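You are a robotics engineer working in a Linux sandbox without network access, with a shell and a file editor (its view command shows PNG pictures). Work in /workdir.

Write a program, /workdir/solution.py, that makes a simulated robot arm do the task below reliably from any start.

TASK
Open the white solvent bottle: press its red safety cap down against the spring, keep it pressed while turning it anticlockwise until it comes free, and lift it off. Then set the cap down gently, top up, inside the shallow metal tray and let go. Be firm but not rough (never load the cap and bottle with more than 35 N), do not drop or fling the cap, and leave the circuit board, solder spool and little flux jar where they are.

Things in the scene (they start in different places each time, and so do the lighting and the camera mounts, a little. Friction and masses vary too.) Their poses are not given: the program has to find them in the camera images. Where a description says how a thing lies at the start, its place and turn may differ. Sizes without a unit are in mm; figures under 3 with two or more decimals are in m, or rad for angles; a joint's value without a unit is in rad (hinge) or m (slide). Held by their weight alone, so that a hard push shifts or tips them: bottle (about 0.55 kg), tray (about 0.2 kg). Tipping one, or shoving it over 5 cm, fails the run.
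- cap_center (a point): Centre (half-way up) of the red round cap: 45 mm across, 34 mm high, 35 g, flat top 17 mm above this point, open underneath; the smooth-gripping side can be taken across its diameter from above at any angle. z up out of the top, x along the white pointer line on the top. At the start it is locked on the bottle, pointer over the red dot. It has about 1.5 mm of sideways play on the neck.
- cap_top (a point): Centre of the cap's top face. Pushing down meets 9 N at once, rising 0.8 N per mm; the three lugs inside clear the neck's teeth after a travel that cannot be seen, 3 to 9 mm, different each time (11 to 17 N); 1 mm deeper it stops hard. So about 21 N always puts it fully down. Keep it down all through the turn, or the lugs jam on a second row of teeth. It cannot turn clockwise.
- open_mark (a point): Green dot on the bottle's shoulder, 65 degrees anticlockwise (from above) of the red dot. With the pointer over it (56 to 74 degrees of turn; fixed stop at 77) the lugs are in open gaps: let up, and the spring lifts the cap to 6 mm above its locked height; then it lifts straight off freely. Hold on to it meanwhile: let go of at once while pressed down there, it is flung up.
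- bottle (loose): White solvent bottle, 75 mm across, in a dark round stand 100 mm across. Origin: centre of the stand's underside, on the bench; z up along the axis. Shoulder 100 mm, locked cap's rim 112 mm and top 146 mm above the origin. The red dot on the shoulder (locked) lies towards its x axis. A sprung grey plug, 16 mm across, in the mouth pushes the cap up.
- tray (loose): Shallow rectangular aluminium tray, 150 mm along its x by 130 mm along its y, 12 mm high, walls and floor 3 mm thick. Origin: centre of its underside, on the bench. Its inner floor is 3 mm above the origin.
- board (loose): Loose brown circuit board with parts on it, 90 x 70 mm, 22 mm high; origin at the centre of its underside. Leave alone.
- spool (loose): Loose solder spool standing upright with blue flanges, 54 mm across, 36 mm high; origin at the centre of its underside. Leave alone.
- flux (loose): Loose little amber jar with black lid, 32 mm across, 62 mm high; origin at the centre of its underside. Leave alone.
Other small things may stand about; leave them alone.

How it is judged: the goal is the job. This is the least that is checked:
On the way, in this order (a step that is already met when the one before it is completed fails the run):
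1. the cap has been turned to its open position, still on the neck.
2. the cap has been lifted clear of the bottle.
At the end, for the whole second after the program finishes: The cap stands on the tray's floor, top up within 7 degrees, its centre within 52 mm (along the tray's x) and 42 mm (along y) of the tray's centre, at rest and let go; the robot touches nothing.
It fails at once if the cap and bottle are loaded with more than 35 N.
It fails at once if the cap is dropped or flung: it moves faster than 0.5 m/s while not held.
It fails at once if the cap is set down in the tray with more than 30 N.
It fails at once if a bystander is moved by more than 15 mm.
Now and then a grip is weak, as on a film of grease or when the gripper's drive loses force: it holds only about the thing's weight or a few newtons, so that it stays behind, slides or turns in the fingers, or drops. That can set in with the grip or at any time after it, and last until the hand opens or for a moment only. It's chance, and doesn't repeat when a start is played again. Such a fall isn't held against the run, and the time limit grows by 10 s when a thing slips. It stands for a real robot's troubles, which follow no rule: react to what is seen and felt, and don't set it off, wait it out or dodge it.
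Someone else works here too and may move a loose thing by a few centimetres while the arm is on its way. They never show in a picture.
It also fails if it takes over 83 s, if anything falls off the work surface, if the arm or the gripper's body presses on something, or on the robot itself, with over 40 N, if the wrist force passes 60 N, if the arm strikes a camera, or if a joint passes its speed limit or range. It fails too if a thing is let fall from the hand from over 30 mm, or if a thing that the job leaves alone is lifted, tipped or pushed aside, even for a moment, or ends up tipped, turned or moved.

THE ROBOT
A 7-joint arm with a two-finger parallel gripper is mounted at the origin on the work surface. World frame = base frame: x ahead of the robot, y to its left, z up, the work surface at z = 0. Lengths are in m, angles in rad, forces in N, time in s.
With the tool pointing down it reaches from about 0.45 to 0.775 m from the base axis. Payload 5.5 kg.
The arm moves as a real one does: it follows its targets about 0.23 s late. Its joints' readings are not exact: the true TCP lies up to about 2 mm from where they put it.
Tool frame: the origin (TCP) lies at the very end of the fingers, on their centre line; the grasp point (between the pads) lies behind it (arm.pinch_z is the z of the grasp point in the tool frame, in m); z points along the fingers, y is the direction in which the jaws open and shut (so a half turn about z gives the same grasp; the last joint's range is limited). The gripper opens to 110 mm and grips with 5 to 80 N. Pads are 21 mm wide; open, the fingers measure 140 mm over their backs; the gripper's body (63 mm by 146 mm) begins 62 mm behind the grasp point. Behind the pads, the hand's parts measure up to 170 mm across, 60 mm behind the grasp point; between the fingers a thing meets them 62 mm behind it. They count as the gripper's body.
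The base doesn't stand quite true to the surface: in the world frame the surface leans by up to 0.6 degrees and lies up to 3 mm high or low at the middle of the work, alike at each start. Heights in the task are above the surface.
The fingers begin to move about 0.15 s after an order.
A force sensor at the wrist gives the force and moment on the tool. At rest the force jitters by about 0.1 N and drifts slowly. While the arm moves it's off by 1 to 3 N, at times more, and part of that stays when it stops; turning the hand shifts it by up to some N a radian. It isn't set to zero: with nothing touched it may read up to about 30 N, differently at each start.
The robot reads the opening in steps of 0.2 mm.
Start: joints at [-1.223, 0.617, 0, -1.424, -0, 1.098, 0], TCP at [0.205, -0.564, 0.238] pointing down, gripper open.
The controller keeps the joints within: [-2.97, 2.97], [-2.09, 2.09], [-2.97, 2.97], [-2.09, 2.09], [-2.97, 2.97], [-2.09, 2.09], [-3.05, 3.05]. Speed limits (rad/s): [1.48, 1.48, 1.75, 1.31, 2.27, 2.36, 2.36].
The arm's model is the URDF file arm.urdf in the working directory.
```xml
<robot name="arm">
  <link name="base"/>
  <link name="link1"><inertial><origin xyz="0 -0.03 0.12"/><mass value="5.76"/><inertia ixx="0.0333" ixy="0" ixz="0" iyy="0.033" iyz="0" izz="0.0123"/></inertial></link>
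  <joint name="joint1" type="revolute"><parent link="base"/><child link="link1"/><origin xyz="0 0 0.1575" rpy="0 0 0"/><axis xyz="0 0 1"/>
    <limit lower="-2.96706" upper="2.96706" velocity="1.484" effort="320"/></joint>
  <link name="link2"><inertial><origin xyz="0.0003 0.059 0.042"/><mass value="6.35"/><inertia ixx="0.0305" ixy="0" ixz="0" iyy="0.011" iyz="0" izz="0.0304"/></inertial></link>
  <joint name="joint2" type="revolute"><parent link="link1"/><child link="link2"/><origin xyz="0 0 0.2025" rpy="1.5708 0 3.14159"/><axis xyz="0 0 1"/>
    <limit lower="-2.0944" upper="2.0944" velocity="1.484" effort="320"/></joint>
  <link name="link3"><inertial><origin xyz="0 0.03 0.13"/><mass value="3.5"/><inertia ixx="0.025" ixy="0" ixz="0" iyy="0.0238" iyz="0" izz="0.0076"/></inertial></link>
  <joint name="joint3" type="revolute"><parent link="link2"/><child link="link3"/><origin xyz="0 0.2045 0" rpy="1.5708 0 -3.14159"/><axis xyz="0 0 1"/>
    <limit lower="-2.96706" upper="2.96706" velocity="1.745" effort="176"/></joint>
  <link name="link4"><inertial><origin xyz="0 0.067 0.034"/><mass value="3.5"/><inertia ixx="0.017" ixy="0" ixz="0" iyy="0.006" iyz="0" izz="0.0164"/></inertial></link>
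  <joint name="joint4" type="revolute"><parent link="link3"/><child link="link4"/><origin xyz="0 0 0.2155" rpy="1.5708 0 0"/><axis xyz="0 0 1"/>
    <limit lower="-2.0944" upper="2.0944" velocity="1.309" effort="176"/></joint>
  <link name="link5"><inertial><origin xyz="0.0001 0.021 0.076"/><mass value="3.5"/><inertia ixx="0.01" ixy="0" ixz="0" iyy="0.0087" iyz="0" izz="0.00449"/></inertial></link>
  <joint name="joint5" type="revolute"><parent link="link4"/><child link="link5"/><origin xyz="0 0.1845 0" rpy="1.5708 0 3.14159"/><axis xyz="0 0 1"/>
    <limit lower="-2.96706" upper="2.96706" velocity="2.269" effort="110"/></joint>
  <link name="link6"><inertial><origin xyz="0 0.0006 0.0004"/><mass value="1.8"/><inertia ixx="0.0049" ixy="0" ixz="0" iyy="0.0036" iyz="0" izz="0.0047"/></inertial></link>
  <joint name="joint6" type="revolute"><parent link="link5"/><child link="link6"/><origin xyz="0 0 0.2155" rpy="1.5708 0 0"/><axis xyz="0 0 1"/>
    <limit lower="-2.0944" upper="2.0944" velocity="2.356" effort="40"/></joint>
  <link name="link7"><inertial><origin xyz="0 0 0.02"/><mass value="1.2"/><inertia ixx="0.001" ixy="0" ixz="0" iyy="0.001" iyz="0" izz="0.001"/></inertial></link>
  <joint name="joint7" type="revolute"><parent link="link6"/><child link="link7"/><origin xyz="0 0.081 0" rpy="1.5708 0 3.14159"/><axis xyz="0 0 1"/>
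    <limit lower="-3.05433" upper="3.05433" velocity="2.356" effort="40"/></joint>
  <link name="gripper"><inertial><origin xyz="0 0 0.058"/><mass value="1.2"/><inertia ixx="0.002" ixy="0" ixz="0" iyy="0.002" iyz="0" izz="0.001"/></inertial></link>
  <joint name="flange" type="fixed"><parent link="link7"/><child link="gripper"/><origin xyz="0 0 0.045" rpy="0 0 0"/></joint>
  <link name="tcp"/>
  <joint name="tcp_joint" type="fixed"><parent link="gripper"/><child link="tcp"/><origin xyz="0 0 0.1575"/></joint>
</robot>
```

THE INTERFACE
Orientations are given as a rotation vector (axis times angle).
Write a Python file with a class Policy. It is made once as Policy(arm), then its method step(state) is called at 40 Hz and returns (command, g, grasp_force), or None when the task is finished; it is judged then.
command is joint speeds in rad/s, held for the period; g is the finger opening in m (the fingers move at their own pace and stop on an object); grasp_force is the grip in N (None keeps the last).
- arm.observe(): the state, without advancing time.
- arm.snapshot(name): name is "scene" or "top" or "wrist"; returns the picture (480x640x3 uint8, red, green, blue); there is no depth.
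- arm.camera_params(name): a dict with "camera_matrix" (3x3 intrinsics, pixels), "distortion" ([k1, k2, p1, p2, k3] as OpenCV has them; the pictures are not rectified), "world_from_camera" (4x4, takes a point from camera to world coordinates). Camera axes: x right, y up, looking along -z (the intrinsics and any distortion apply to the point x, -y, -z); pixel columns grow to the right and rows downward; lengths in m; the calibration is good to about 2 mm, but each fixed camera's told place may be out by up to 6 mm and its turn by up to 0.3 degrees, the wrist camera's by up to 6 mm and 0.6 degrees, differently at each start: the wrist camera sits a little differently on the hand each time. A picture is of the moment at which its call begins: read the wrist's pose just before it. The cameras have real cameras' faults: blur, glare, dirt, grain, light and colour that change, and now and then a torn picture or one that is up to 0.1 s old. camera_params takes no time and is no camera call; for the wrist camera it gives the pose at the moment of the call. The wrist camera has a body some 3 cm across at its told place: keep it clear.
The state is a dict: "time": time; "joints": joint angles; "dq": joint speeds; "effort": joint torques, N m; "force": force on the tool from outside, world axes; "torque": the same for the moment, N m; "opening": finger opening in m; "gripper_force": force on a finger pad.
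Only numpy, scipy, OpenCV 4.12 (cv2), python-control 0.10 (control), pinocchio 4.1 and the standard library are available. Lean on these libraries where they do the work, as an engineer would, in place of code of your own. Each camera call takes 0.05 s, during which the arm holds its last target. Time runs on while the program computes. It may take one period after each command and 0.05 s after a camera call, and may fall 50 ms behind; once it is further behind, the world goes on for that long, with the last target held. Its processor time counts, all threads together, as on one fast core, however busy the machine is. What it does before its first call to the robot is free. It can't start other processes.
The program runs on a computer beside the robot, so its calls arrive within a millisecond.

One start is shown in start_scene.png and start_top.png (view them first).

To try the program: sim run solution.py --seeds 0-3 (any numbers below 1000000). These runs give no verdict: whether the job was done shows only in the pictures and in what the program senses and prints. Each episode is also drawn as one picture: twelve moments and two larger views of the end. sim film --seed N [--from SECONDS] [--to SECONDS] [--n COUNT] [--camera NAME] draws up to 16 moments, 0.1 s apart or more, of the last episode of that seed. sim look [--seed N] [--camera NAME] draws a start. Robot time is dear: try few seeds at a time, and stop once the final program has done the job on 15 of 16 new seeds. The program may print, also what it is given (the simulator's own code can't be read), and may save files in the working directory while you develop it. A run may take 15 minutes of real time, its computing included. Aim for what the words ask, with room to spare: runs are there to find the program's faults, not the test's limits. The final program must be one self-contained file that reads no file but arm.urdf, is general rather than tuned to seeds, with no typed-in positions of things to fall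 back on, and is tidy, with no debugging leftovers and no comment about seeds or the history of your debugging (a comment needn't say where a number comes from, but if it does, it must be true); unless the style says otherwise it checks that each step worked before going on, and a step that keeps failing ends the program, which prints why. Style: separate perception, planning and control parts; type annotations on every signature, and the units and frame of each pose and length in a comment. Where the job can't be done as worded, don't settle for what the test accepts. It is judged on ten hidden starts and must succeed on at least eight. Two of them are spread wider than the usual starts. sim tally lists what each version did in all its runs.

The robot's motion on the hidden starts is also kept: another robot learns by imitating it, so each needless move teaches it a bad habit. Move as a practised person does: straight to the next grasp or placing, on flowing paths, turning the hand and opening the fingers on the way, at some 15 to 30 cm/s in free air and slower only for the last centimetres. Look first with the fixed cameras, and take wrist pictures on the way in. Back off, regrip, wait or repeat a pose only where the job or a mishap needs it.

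View /workdir/start_scene.png

View /workdir/start_top.png

```bash
cd /workdir; ls -la; sim --help; sim run --help; sim look --help; sim film --help; nproc; python3 -V
```

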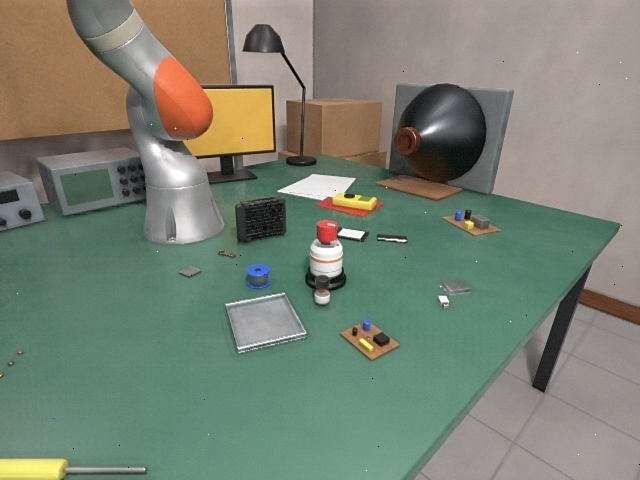

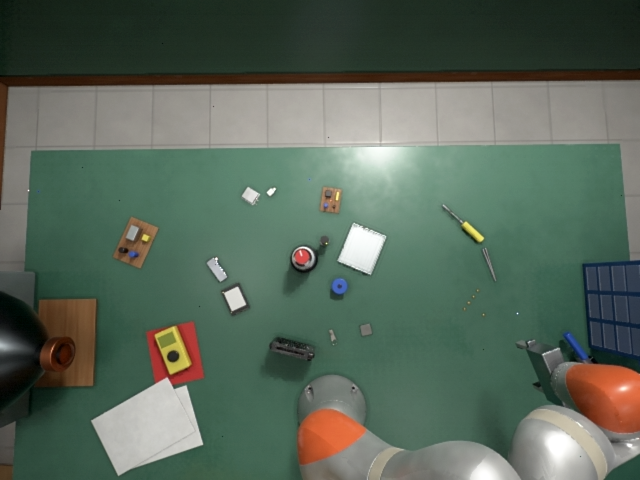

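```text
total 752
drwxr-xr-x  3 agent agent   4096 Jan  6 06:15 .
drwxr-xr-x 23 root  root    4096 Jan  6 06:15 ..
-rw-r--r--  1 agent agent   3287 Jan  1  1970 arm.urdf
drwxr-xr-x  2 agent agent   4096 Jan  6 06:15 pics
-rw-r--r--  1 agent agent 424555 Jan  1  1970 start_scene.png
-rw-r--r--  1 agent agent 323654 Jan  1  1970 start_top.png
usage: sim [-h] {run,look,film,tally} ...

positional arguments:
  {run,look,film,tally}

options:
  -h, --help            show this help message and exit
usage: sim run [-h] [--seeds SEEDS] [--film] program

positional arguments:
  program

options:
  -h, --help     show this help message and exit
  --seeds SEEDS
  --film
usage: sim look [-h] [--seed SEED] [--camera CAMERA]

options:
  -h, --help       show this help message and exit
  --seed SEED
  --camera CAMERA
usage: sim film [-h] [--seed SEED] [--from START] [--to STOP] [--n N]
                [--camera CAMERA]

options:
  -h, --help       show this help message and exit
  --seed SEED
  --from START
  --to STOP
  --n N
  --camera CAMERA
4
Python 3.13.15
```

```bash
cd /workdir; mkdir -p dev; cat > probe.py <<'E'
import numpy as np, cv2, pickle, os, time
class Policy:
    def __init__(s, arm):
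        s.arm=arm
        print([a for a in dir(arm) if not a.startswith('_')], arm.pinch_z)
    def step(s, st):
        d={'st':st}
        for n in ['scene','top','wrist']:
            d[n]=(s.arm.camera_params(n), s.arm.snapshot(n))
        i=0
        while os.path.exists(f'dev/p{i}.pkl'): i+=1
        pickle.dump(d,open(f'dev/p{i}.pkl','wb'))
        np.set_printoptions(precision=4,suppress=True)
        print(i,st)
        for n in ['scene','top','wrist']: print(n,d[n][0])
        return None
E
sim run probe.py --seeds 0-1; ls pics dev; sim tally
```

```text
seed 0: ran (1.45 s)
  peaks (forces smoothed over 0.04 s; joint_speed as a share of its limit): {'wrist_N': 0.02, 'joint_speed': 0.0}
  printed:
    ['MotionError', 'camera_params', 'observe', 'pinch_z', 'snapshot'] -0.0125
    1 {'time': 0.0, 'joints': array([-1.223 ,  0.6173,  0.    , -1.4244, -0.    ,  1.0983,  0.    ]), 'dq': array([-0.0014, -0.0009, -0.0014, -0.0003,  0.0009,  0.0026,  0.0003]), 'effort': array([  0.164 , -60.2655,  -0.4031,  24.7836,  -0.6248,  -0.0015,
             0.0195]), 'force': array([  5.44  ,  10.602 , -17.7677]), 'torque': array([ 0.3729, -0.3566, -0.0997]), 'gripper_force': 0.0, 'opening': 0.11058000000000001}
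    scene {'camera_matrix': array([[385.93,   0.  , 326.08],
           [  0.  , 385.39, 248.81],
           [  0.  ,   0.  ,   1.  ]]), 'distortion': array([0., 0., 0., 0., 0.]), 'world_from_camera': array([[ 0.7106, -0.3382,  0.617 ,  1.0831],
           [ 0.7036,  0.3414, -0.6232, -0.4903],
           [ 0.0001,  0.877 ,  0.4806,  0.5121],
           [ 0.    ,  0.    ,  0.    ,  1.    ]])}
    top {'camera_matrix': array([[350.3133,   0.    , 325.2467],
           [  0.    , 350.3133, 249.5733],
           [  0.    ,   0.    ,   1.    ]]), 'distortion': array([0., 0., 0., 0., 0.]), 'world_from_camera': array([[-0.0073,  0.9962, -0.0866,  0.4746],
           [-1.    , -0.0071,  0.003 ,  0.026 ],
           [ 0.0024,  0.0866,  0.9962,  1.2482],
           [ 0.    ,  0.    ,  0.    ,  1.    ]])}
    wrist {'camera_matrix': array([[434.16  ,   0.    , 319.5   ],
           [  0.    , 435.4267, 239.5   ],
           [  0.    ,   0.    ,   1.    ]]), 'distortion': array([-0.0809,  0.06  ,  0.    ,  0.    ,  0.    ]), 'world_from_camera': array([[-0.9401,  0.3243,  0.1047,  0.2317],
           [-0.3408, -0.8942, -0.2901, -0.6383],
           [-0.0005, -0.3085,  0.9512,  0.3749],
           [ 0.    ,  0.    ,  0.    ,  1.    ]])}
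seed 1: ran (1.45 s)
  peaks (forces smoothed over 0.04 s; joint_speed as a share of its limit): {'wrist_N': 0.02, 'joint_speed': 0.0}
  printed:
    ['MotionError', 'camera_params', 'observe', 'pinch_z', 'snapshot'] -0.0125
    0 {'time': 0.0, 'joints': array([-1.223 ,  0.6173,  0.    , -1.4244,  0.    ,  1.0983, -0.    ]), 'dq': array([-0.0012, -0.0004,  0.0016,  0.001 ,  0.0011,  0.0014,  0.0008]), 'effort': array([  0.1668, -60.2444,  -0.3929,  24.8088,  -0.6059,   0.0066,
             0.0192]), 'force': array([  1.6192, -10.0028,  -4.5788]), 'torque': array([-0.1253, -0.0177, -0.0153]), 'gripper_force': 0.0, 'opening': 0.11058000000000001}
    scene {'camera_matrix': array([[385.93,   0.  , 326.08],
           [  0.  , 385.39, 248.81],
           [  0.  ,   0.  ,   1.  ]]), 'distortion': array([0., 0., 0., 0., 0.]), 'world_from_camera': array([[ 0.7254, -0.3057,  0.6167,  1.0858],
           [ 0.6883,  0.3141, -0.6539, -0.5117],
           [ 0.0062,  0.8988,  0.4382,  0.4737],
           [ 0.    ,  0.    ,  0.    ,  1.    ]])}
    top {'camera_matrix': array([[350.3133,   0.    , 325.2467],
           [  0.    , 350.3133, 249.5733],
           [  0.    ,   0.    ,   1.    ]]), 'distortion': array([0., 0., 0., 0., 0.]), 'world_from_camera': array([[-0.0201,  0.9952, -0.0962,  0.4572],
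           [-0.9998, -0.0202, -0.0004,  0.0366],
           [-0.0024,  0.0962,  0.9954,  1.2693],
           [ 0.    ,  0.    ,  0.    ,  1.    ]])}
    wrist {'camera_matrix': array([[434.16  ,   0.    , 319.5   ],
           [  0.    , 435.4267, 239.5   ],
           [  0.    ,   0.    ,   1.    ]]), 'distortion': array([-0.0809,  0.06  ,  0.    ,  0.    ,  0.    ]), 'world_from_camera': array([[-0.9401,  0.3243,  0.1047,  0.2317],
           [-0.3408, -0.8942, -0.2901, -0.6383],
           [-0.0005, -0.3085,  0.9512,  0.3749],
           [ 0.    ,  0.    ,  0.    ,  1.    ]])}
2 run
dev:
p0.pkl
p1.pkl

pics:
version 1, probe.py: 2 runs, on seeds 0-1; peak wrist force 0 N, highest fall 0 mm, largest shift of a thing to be left alone 0 mm
The program as it stands hasn't run.
```

```bash
cd /workdir; sim look --seed 2; for s in 3 4 5 6 7 8 9; do sim look --seed $s --camera top; sim look --seed $s --camera scene; done; ls -la pics; python3 -c "
import pickle,cv2,numpy as np
o=[]
for i in range(2):
    d=pickle.load(open(f'dev/p{i}.pkl','rb'))
    o.append(np.hstack([d[n][1][...,::-1] for n in ['scene','top','wrist']]))
cv2.imwrite('dev/a.png',np.vstack(o))"
```

View /workdir/dev/a.png

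```text
picture: /workdir/pics/look_1.png
picture: /workdir/pics/look_2.png
picture: /workdir/pics/look_3.png
picture: /workdir/pics/look_4.png
picture: /workdir/pics/look_5.png
picture: /workdir/pics/look_6.png
picture: /workdir/pics/look_7.png
picture: /workdir/pics/look_8.png
picture: /workdir/pics/look_9.png
picture: /workdir/pics/look_10.png
picture: /workdir/pics/look_11.png
picture: /workdir/pics/look_12.png
picture: /workdir/pics/look_13.png
picture: /workdir/pics/look_14.png
picture: /workdir/pics/look_15.png
total 6036
drwxr-xr-x 2 agent agent   4096 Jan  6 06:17 .
drwxr-xr-x 4 agent agent   4096 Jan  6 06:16 ..
-rw-r--r-- 1 agent agent 423665 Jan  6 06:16 look_1.png
-rw-r--r-- 1 agent agent 291308 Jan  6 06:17 look_10.png
-rw-r--r-- 1 agent agent 397277 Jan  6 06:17 look_11.png
-rw-r--r-- 1 agent agent 308058 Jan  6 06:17 look_12.png
-rw-r--r-- 1 agent agent 403215 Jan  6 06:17 look_13.png
-rw-r--r-- 1 agent agent 542940 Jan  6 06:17 look_14.png
-rw-r--r-- 1 agent agent 441401 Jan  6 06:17 look_15.png
-rw-r--r-- 1 agent agent 339872 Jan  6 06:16 look_2.png
-rw-r--r-- 1 agent agent 409530 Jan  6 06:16 look_3.png
-rw-r--r-- 1 agent agent 298486 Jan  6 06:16 look_4.png
-rw-r--r-- 1 agent agent 412505 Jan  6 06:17 look_5.png
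-rw-r--r-- 1 agent agent 295915 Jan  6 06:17 look_6.png
-rw-r--r-- 1 agent agent 597273 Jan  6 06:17 look_7.png
-rw-r--r-- 1 agent agent 457953 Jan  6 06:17 look_8.png
-rw-r--r-- 1 agent agent 529271 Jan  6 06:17 look_9.png
```

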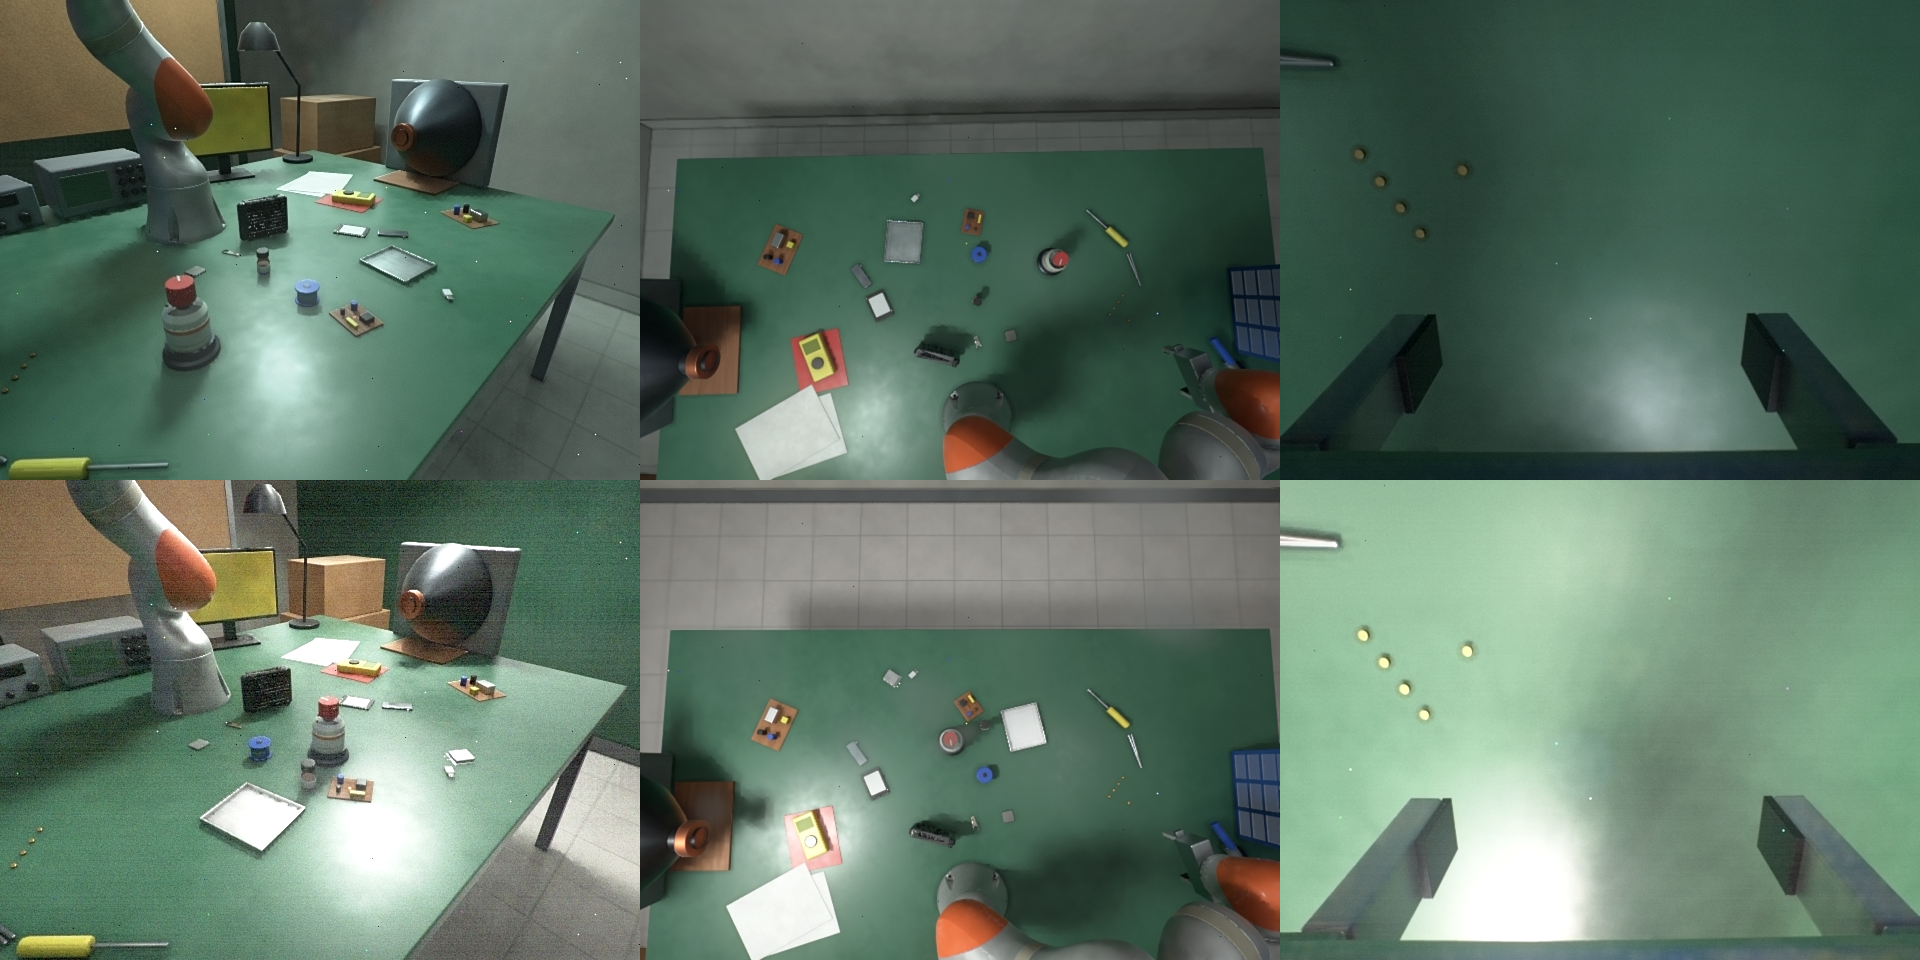

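```bash
cd /workdir; python3 -c "
import cv2,numpy as np
t=[cv2.imread(f'pics/look_{i}.png') for i in range(2,16,2)];s=[cv2.imread(f'pics/look_{i}.png') for i in range(3,16,2)]
t=[cv2.resize(x[130:370,160:480],None,fx=1.5,fy=1.5) for x in t]; s=[x[120:480,80:560] for x in s]
t.append(t[0]*0);s.append(s[0]*0)
cv2.imwrite('dev/a.png',np.vstack([np.hstack(t[:4]),np.hstack(s[:4]),np.hstack(t[4:]),np.hstack(s[4:])]))"
```

View /workdir/dev/a.png

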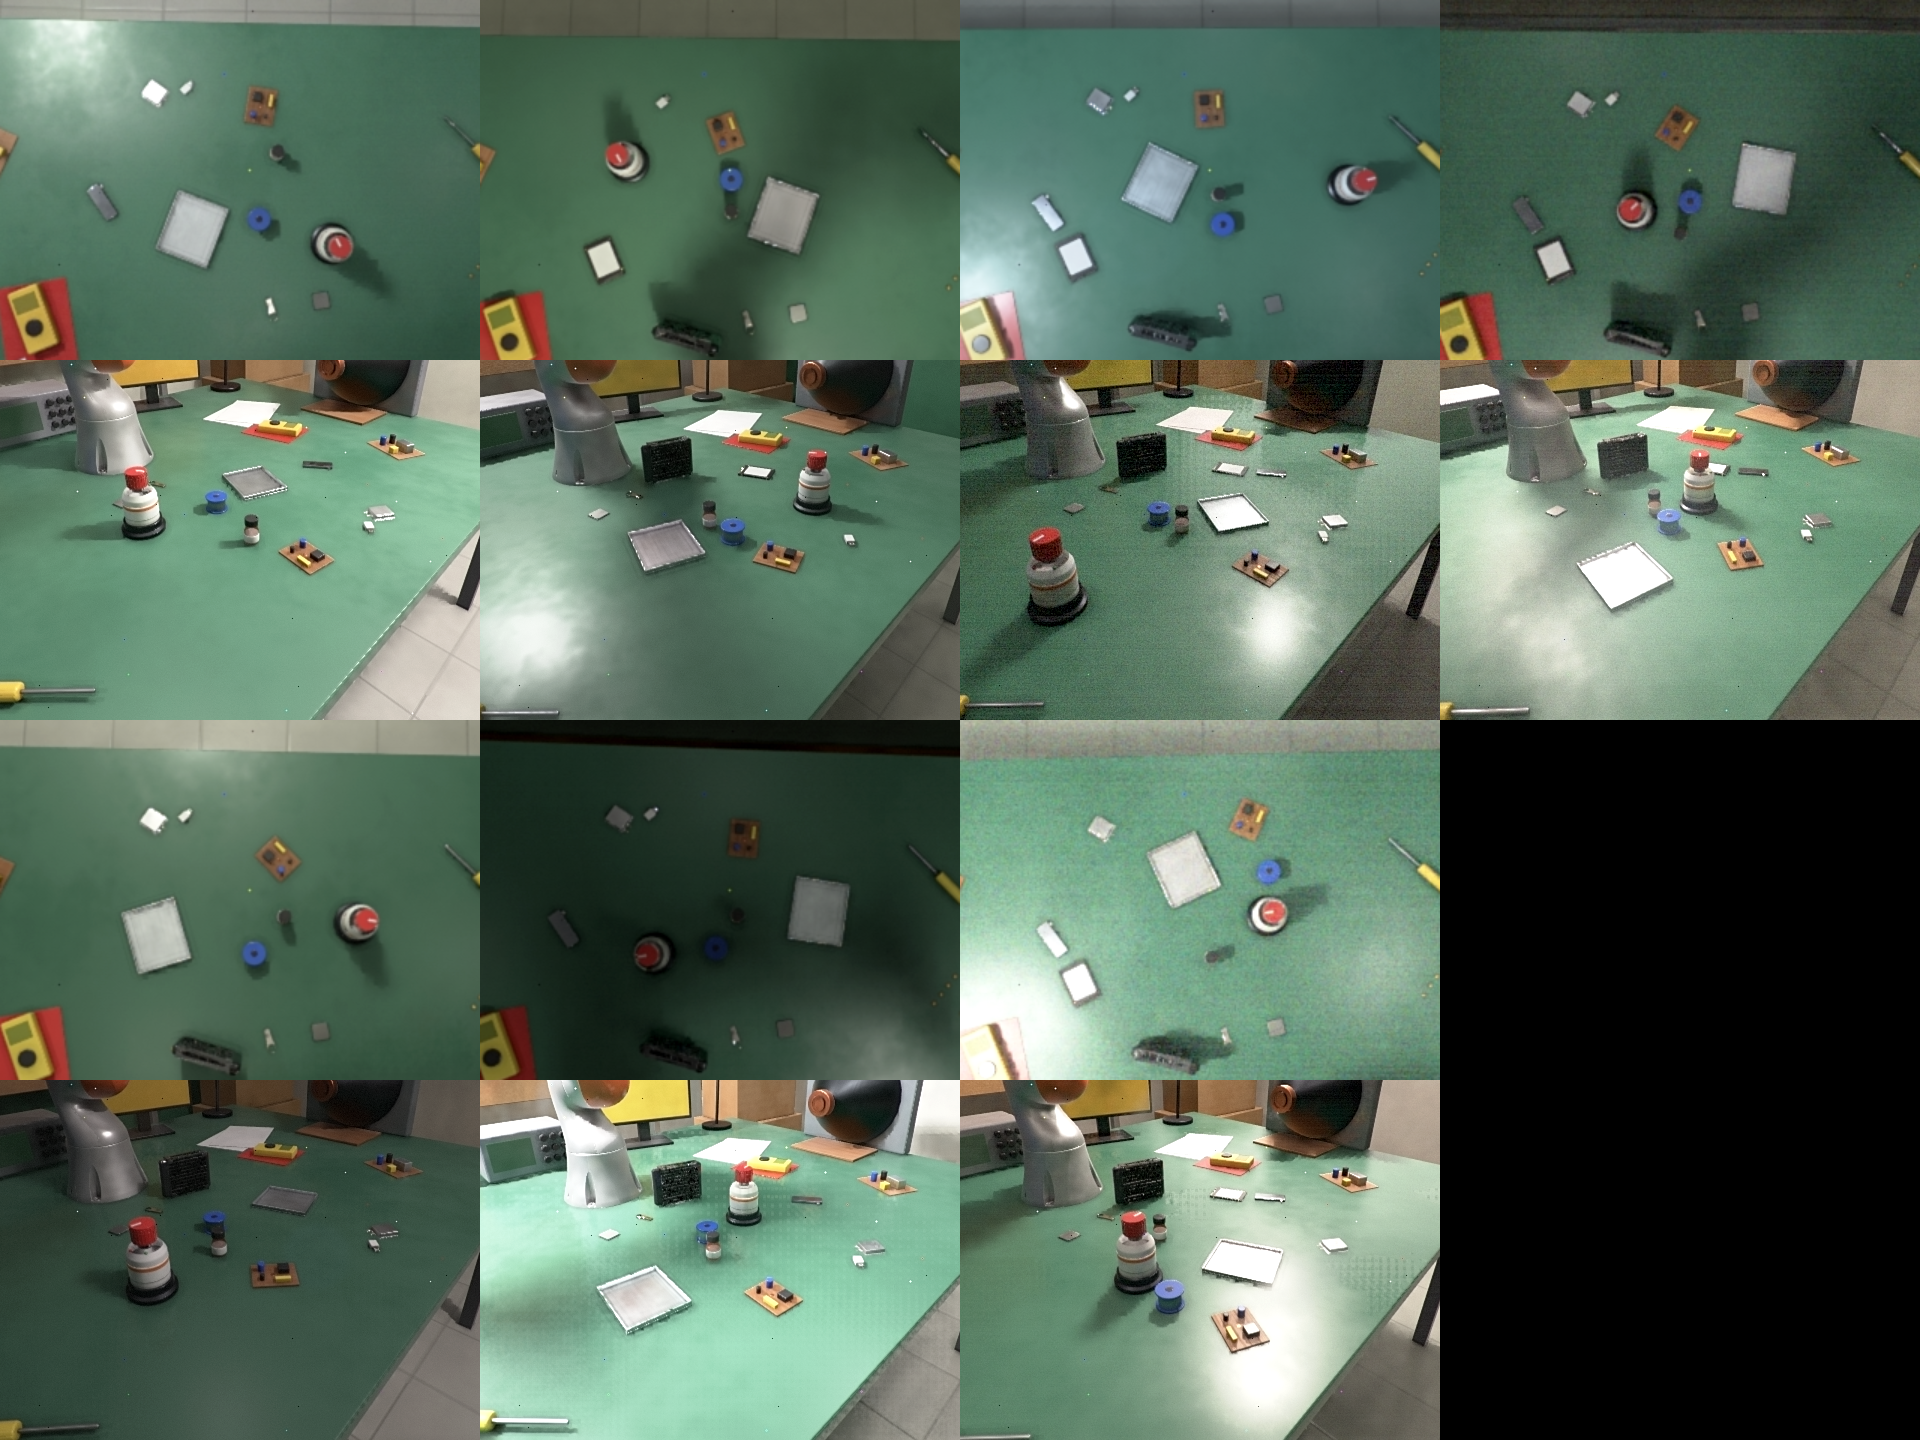

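```bash
cd /workdir; python3 -c "
import pickle,cv2,numpy as np
o=[]
for i in range(2):
    d=pickle.load(open(f'dev/p{i}.pkl','rb'))
    im=d['wrist'][1][290:,:,::-1].astype(float)
    im=255*(im/np.percentile(im,90)).clip(0,1)**0.6
    o.append(cv2.resize(im.astype('uint8'),None,fx=3,fy=3,interpolation=cv2.INTER_CUBIC))
cv2.imwrite('dev/a.png',np.vstack(o))
import pinocchio as pin
m=pin.buildModelFromUrdf('arm.urdf');D=m.createData()
pin.framesForwardKinematics(m,D,d['st']['joints']);T=D.oMf[m.getFrameId('tcp')].homogeneous
np.set_printoptions(precision=5,suppress=True)
print(T);print(np.linalg.inv(T)@d['wrist'][0]['world_from_camera'])
"
```

View /workdir/dev/a.png

```text
[[-0.34082  0.94013  0.00055  0.20451]
 [ 0.94013  0.34082 -0.00151 -0.5641 ]
 [-0.00161  0.00001 -1.       0.23751]
 [ 0.       0.       0.       1.     ]]
[[ 0.00001 -0.95074 -0.30999 -0.07919]
 [-1.       0.00013 -0.00043  0.00026]
 [ 0.00045  0.30999 -0.95074 -0.13729]
 [ 0.       0.       0.       1.     ]]
```

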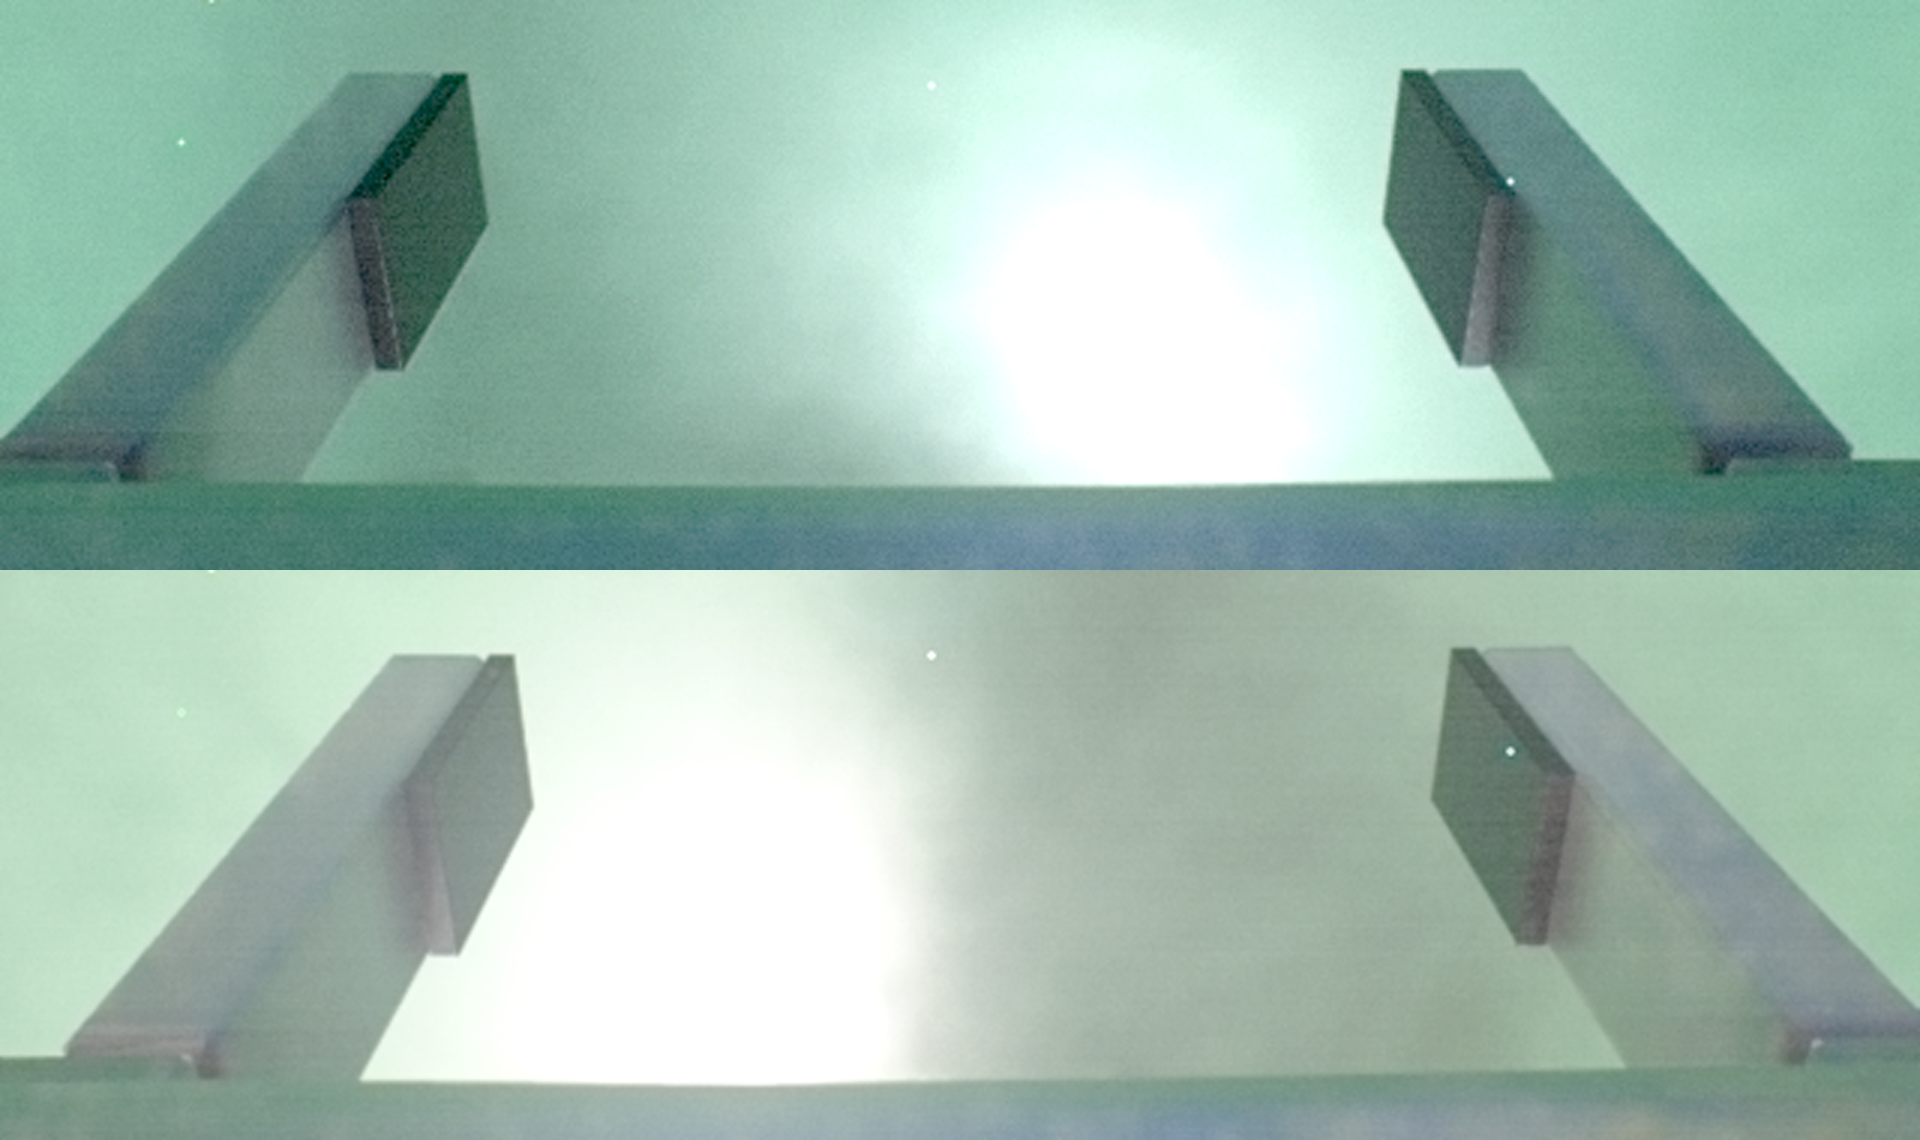

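```bash
cd /workdir; cat > dev/fg.py <<'E'
import numpy as np,cv2
from scipy.optimize import least_squares
from scipy.spatial.transform import Rotation as Ro
np.set_printoptions(precision=2,suppress=True)
K=np.array([[434.16,0,319.5],[0,435.4267,239.5],[0,0,1]]);D=np.array([-0.0809,0.06,0,0,0])
R0=Ro.from_matrix(np.array([[0,-0.95074,-0.30999],[-1,0.00013,-0.00043],[0.00045,0.30999,-0.95074]])).as_matrix()@np.diag([1,-1,-1]);t0=np.array([-79.19,.26,-137.29])
px=[np.array([(467,74),(1402,70),(488,222),(1383,222),(403,370),(1462,366),(375,199),(1490,195),(349,73),(1522,70),(64,380),(1845,443),(302,481),(1553,477)],float),
np.array([(514,655),(1452,649),(534,806),(1431,799),(458,954),(1518,944),(432,783),(1549,772),(394,656),(1571,647),(68,1045),(1900,995),(360,1080),(1626,1068)],float)-[0,570]]
px=[(p+.5)/3-.5+[0,290] for p in px]
def pts(g):
    w,L,o,fw=g;h=55.2
    return np.array([[x,s*y,z] for x,y,z in[(-w,h,0),(w,h,0),(w,h,-L),(-w,h,-L),(-fw,h+o,0)] for s in(1,-1)])
def proj(P,c):
    R=Ro.from_rotvec(np.radians(c[3:])).as_matrix()@R0
    return cv2.projectPoints((P-t0-c[:3])@R,np.zeros(3),np.zeros(3),K,D)[0][:,0]
def res(v):
    r=[(proj(pts(v[:4]),v[4+6*i:10+6*i])-px[i][:10]).ravel() for i in range(2)]
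    return np.r_[r[0],r[1],v[7:10],v[13:16]]
s=least_squares(res,np.r_[10.5,25,15,10.5,np.zeros(12)]);print(s.x,s.fun)
for i in range(2):
  c=s.x[4+6*i:10+6*i];R=Ro.from_rotvec(np.radians(c[3:])).as_matrix()@R0
  u=cv2.undistortPoints(px[i][10:,None],K,D)[:,0];d=np.c_[u,np.ones(4)]@R.T;o=t0+c[:3]
  for k,x in enumerate([-s.x[3]]*2+[s.x[3]]*2): print(o+d[k]*(x-o[0])/d[k,0])
E
python3 dev/fg.py
```

```text
[10.32 26.38 14.38 10.23 -2.94 -2.4   0.88  0.33 -0.07  0.02 -3.32  3.69
  1.29  0.53 -0.3   0.17] [ 0.05 -0.3   0.29  0.26  0.09  0.49  0.32 -0.36  0.42 -0.13 -0.04  0.03
 -0.21 -0.18 -0.37  0.12 -0.39  0.04 -0.08  0.05  0.14  0.05 -0.06 -0.25
 -0.02 -0.01  0.18 -0.18  0.22  0.06  0.4   0.08 -0.32 -0.16 -0.28  0.41
  0.04 -0.12 -0.27  0.03  0.33 -0.07  0.02  0.53 -0.3   0.17]
[-10.23  69.46 -52.26]
[-10.23 -69.21 -59.77]
[ 10.23  58.7  -41.68]
[ 10.23 -58.1  -41.78]
[-10.23  69.42 -60.26]
[-10.23 -69.17 -56.93]
[ 10.23  58.33 -43.17]
[ 10.23 -58.11 -43.23]
```

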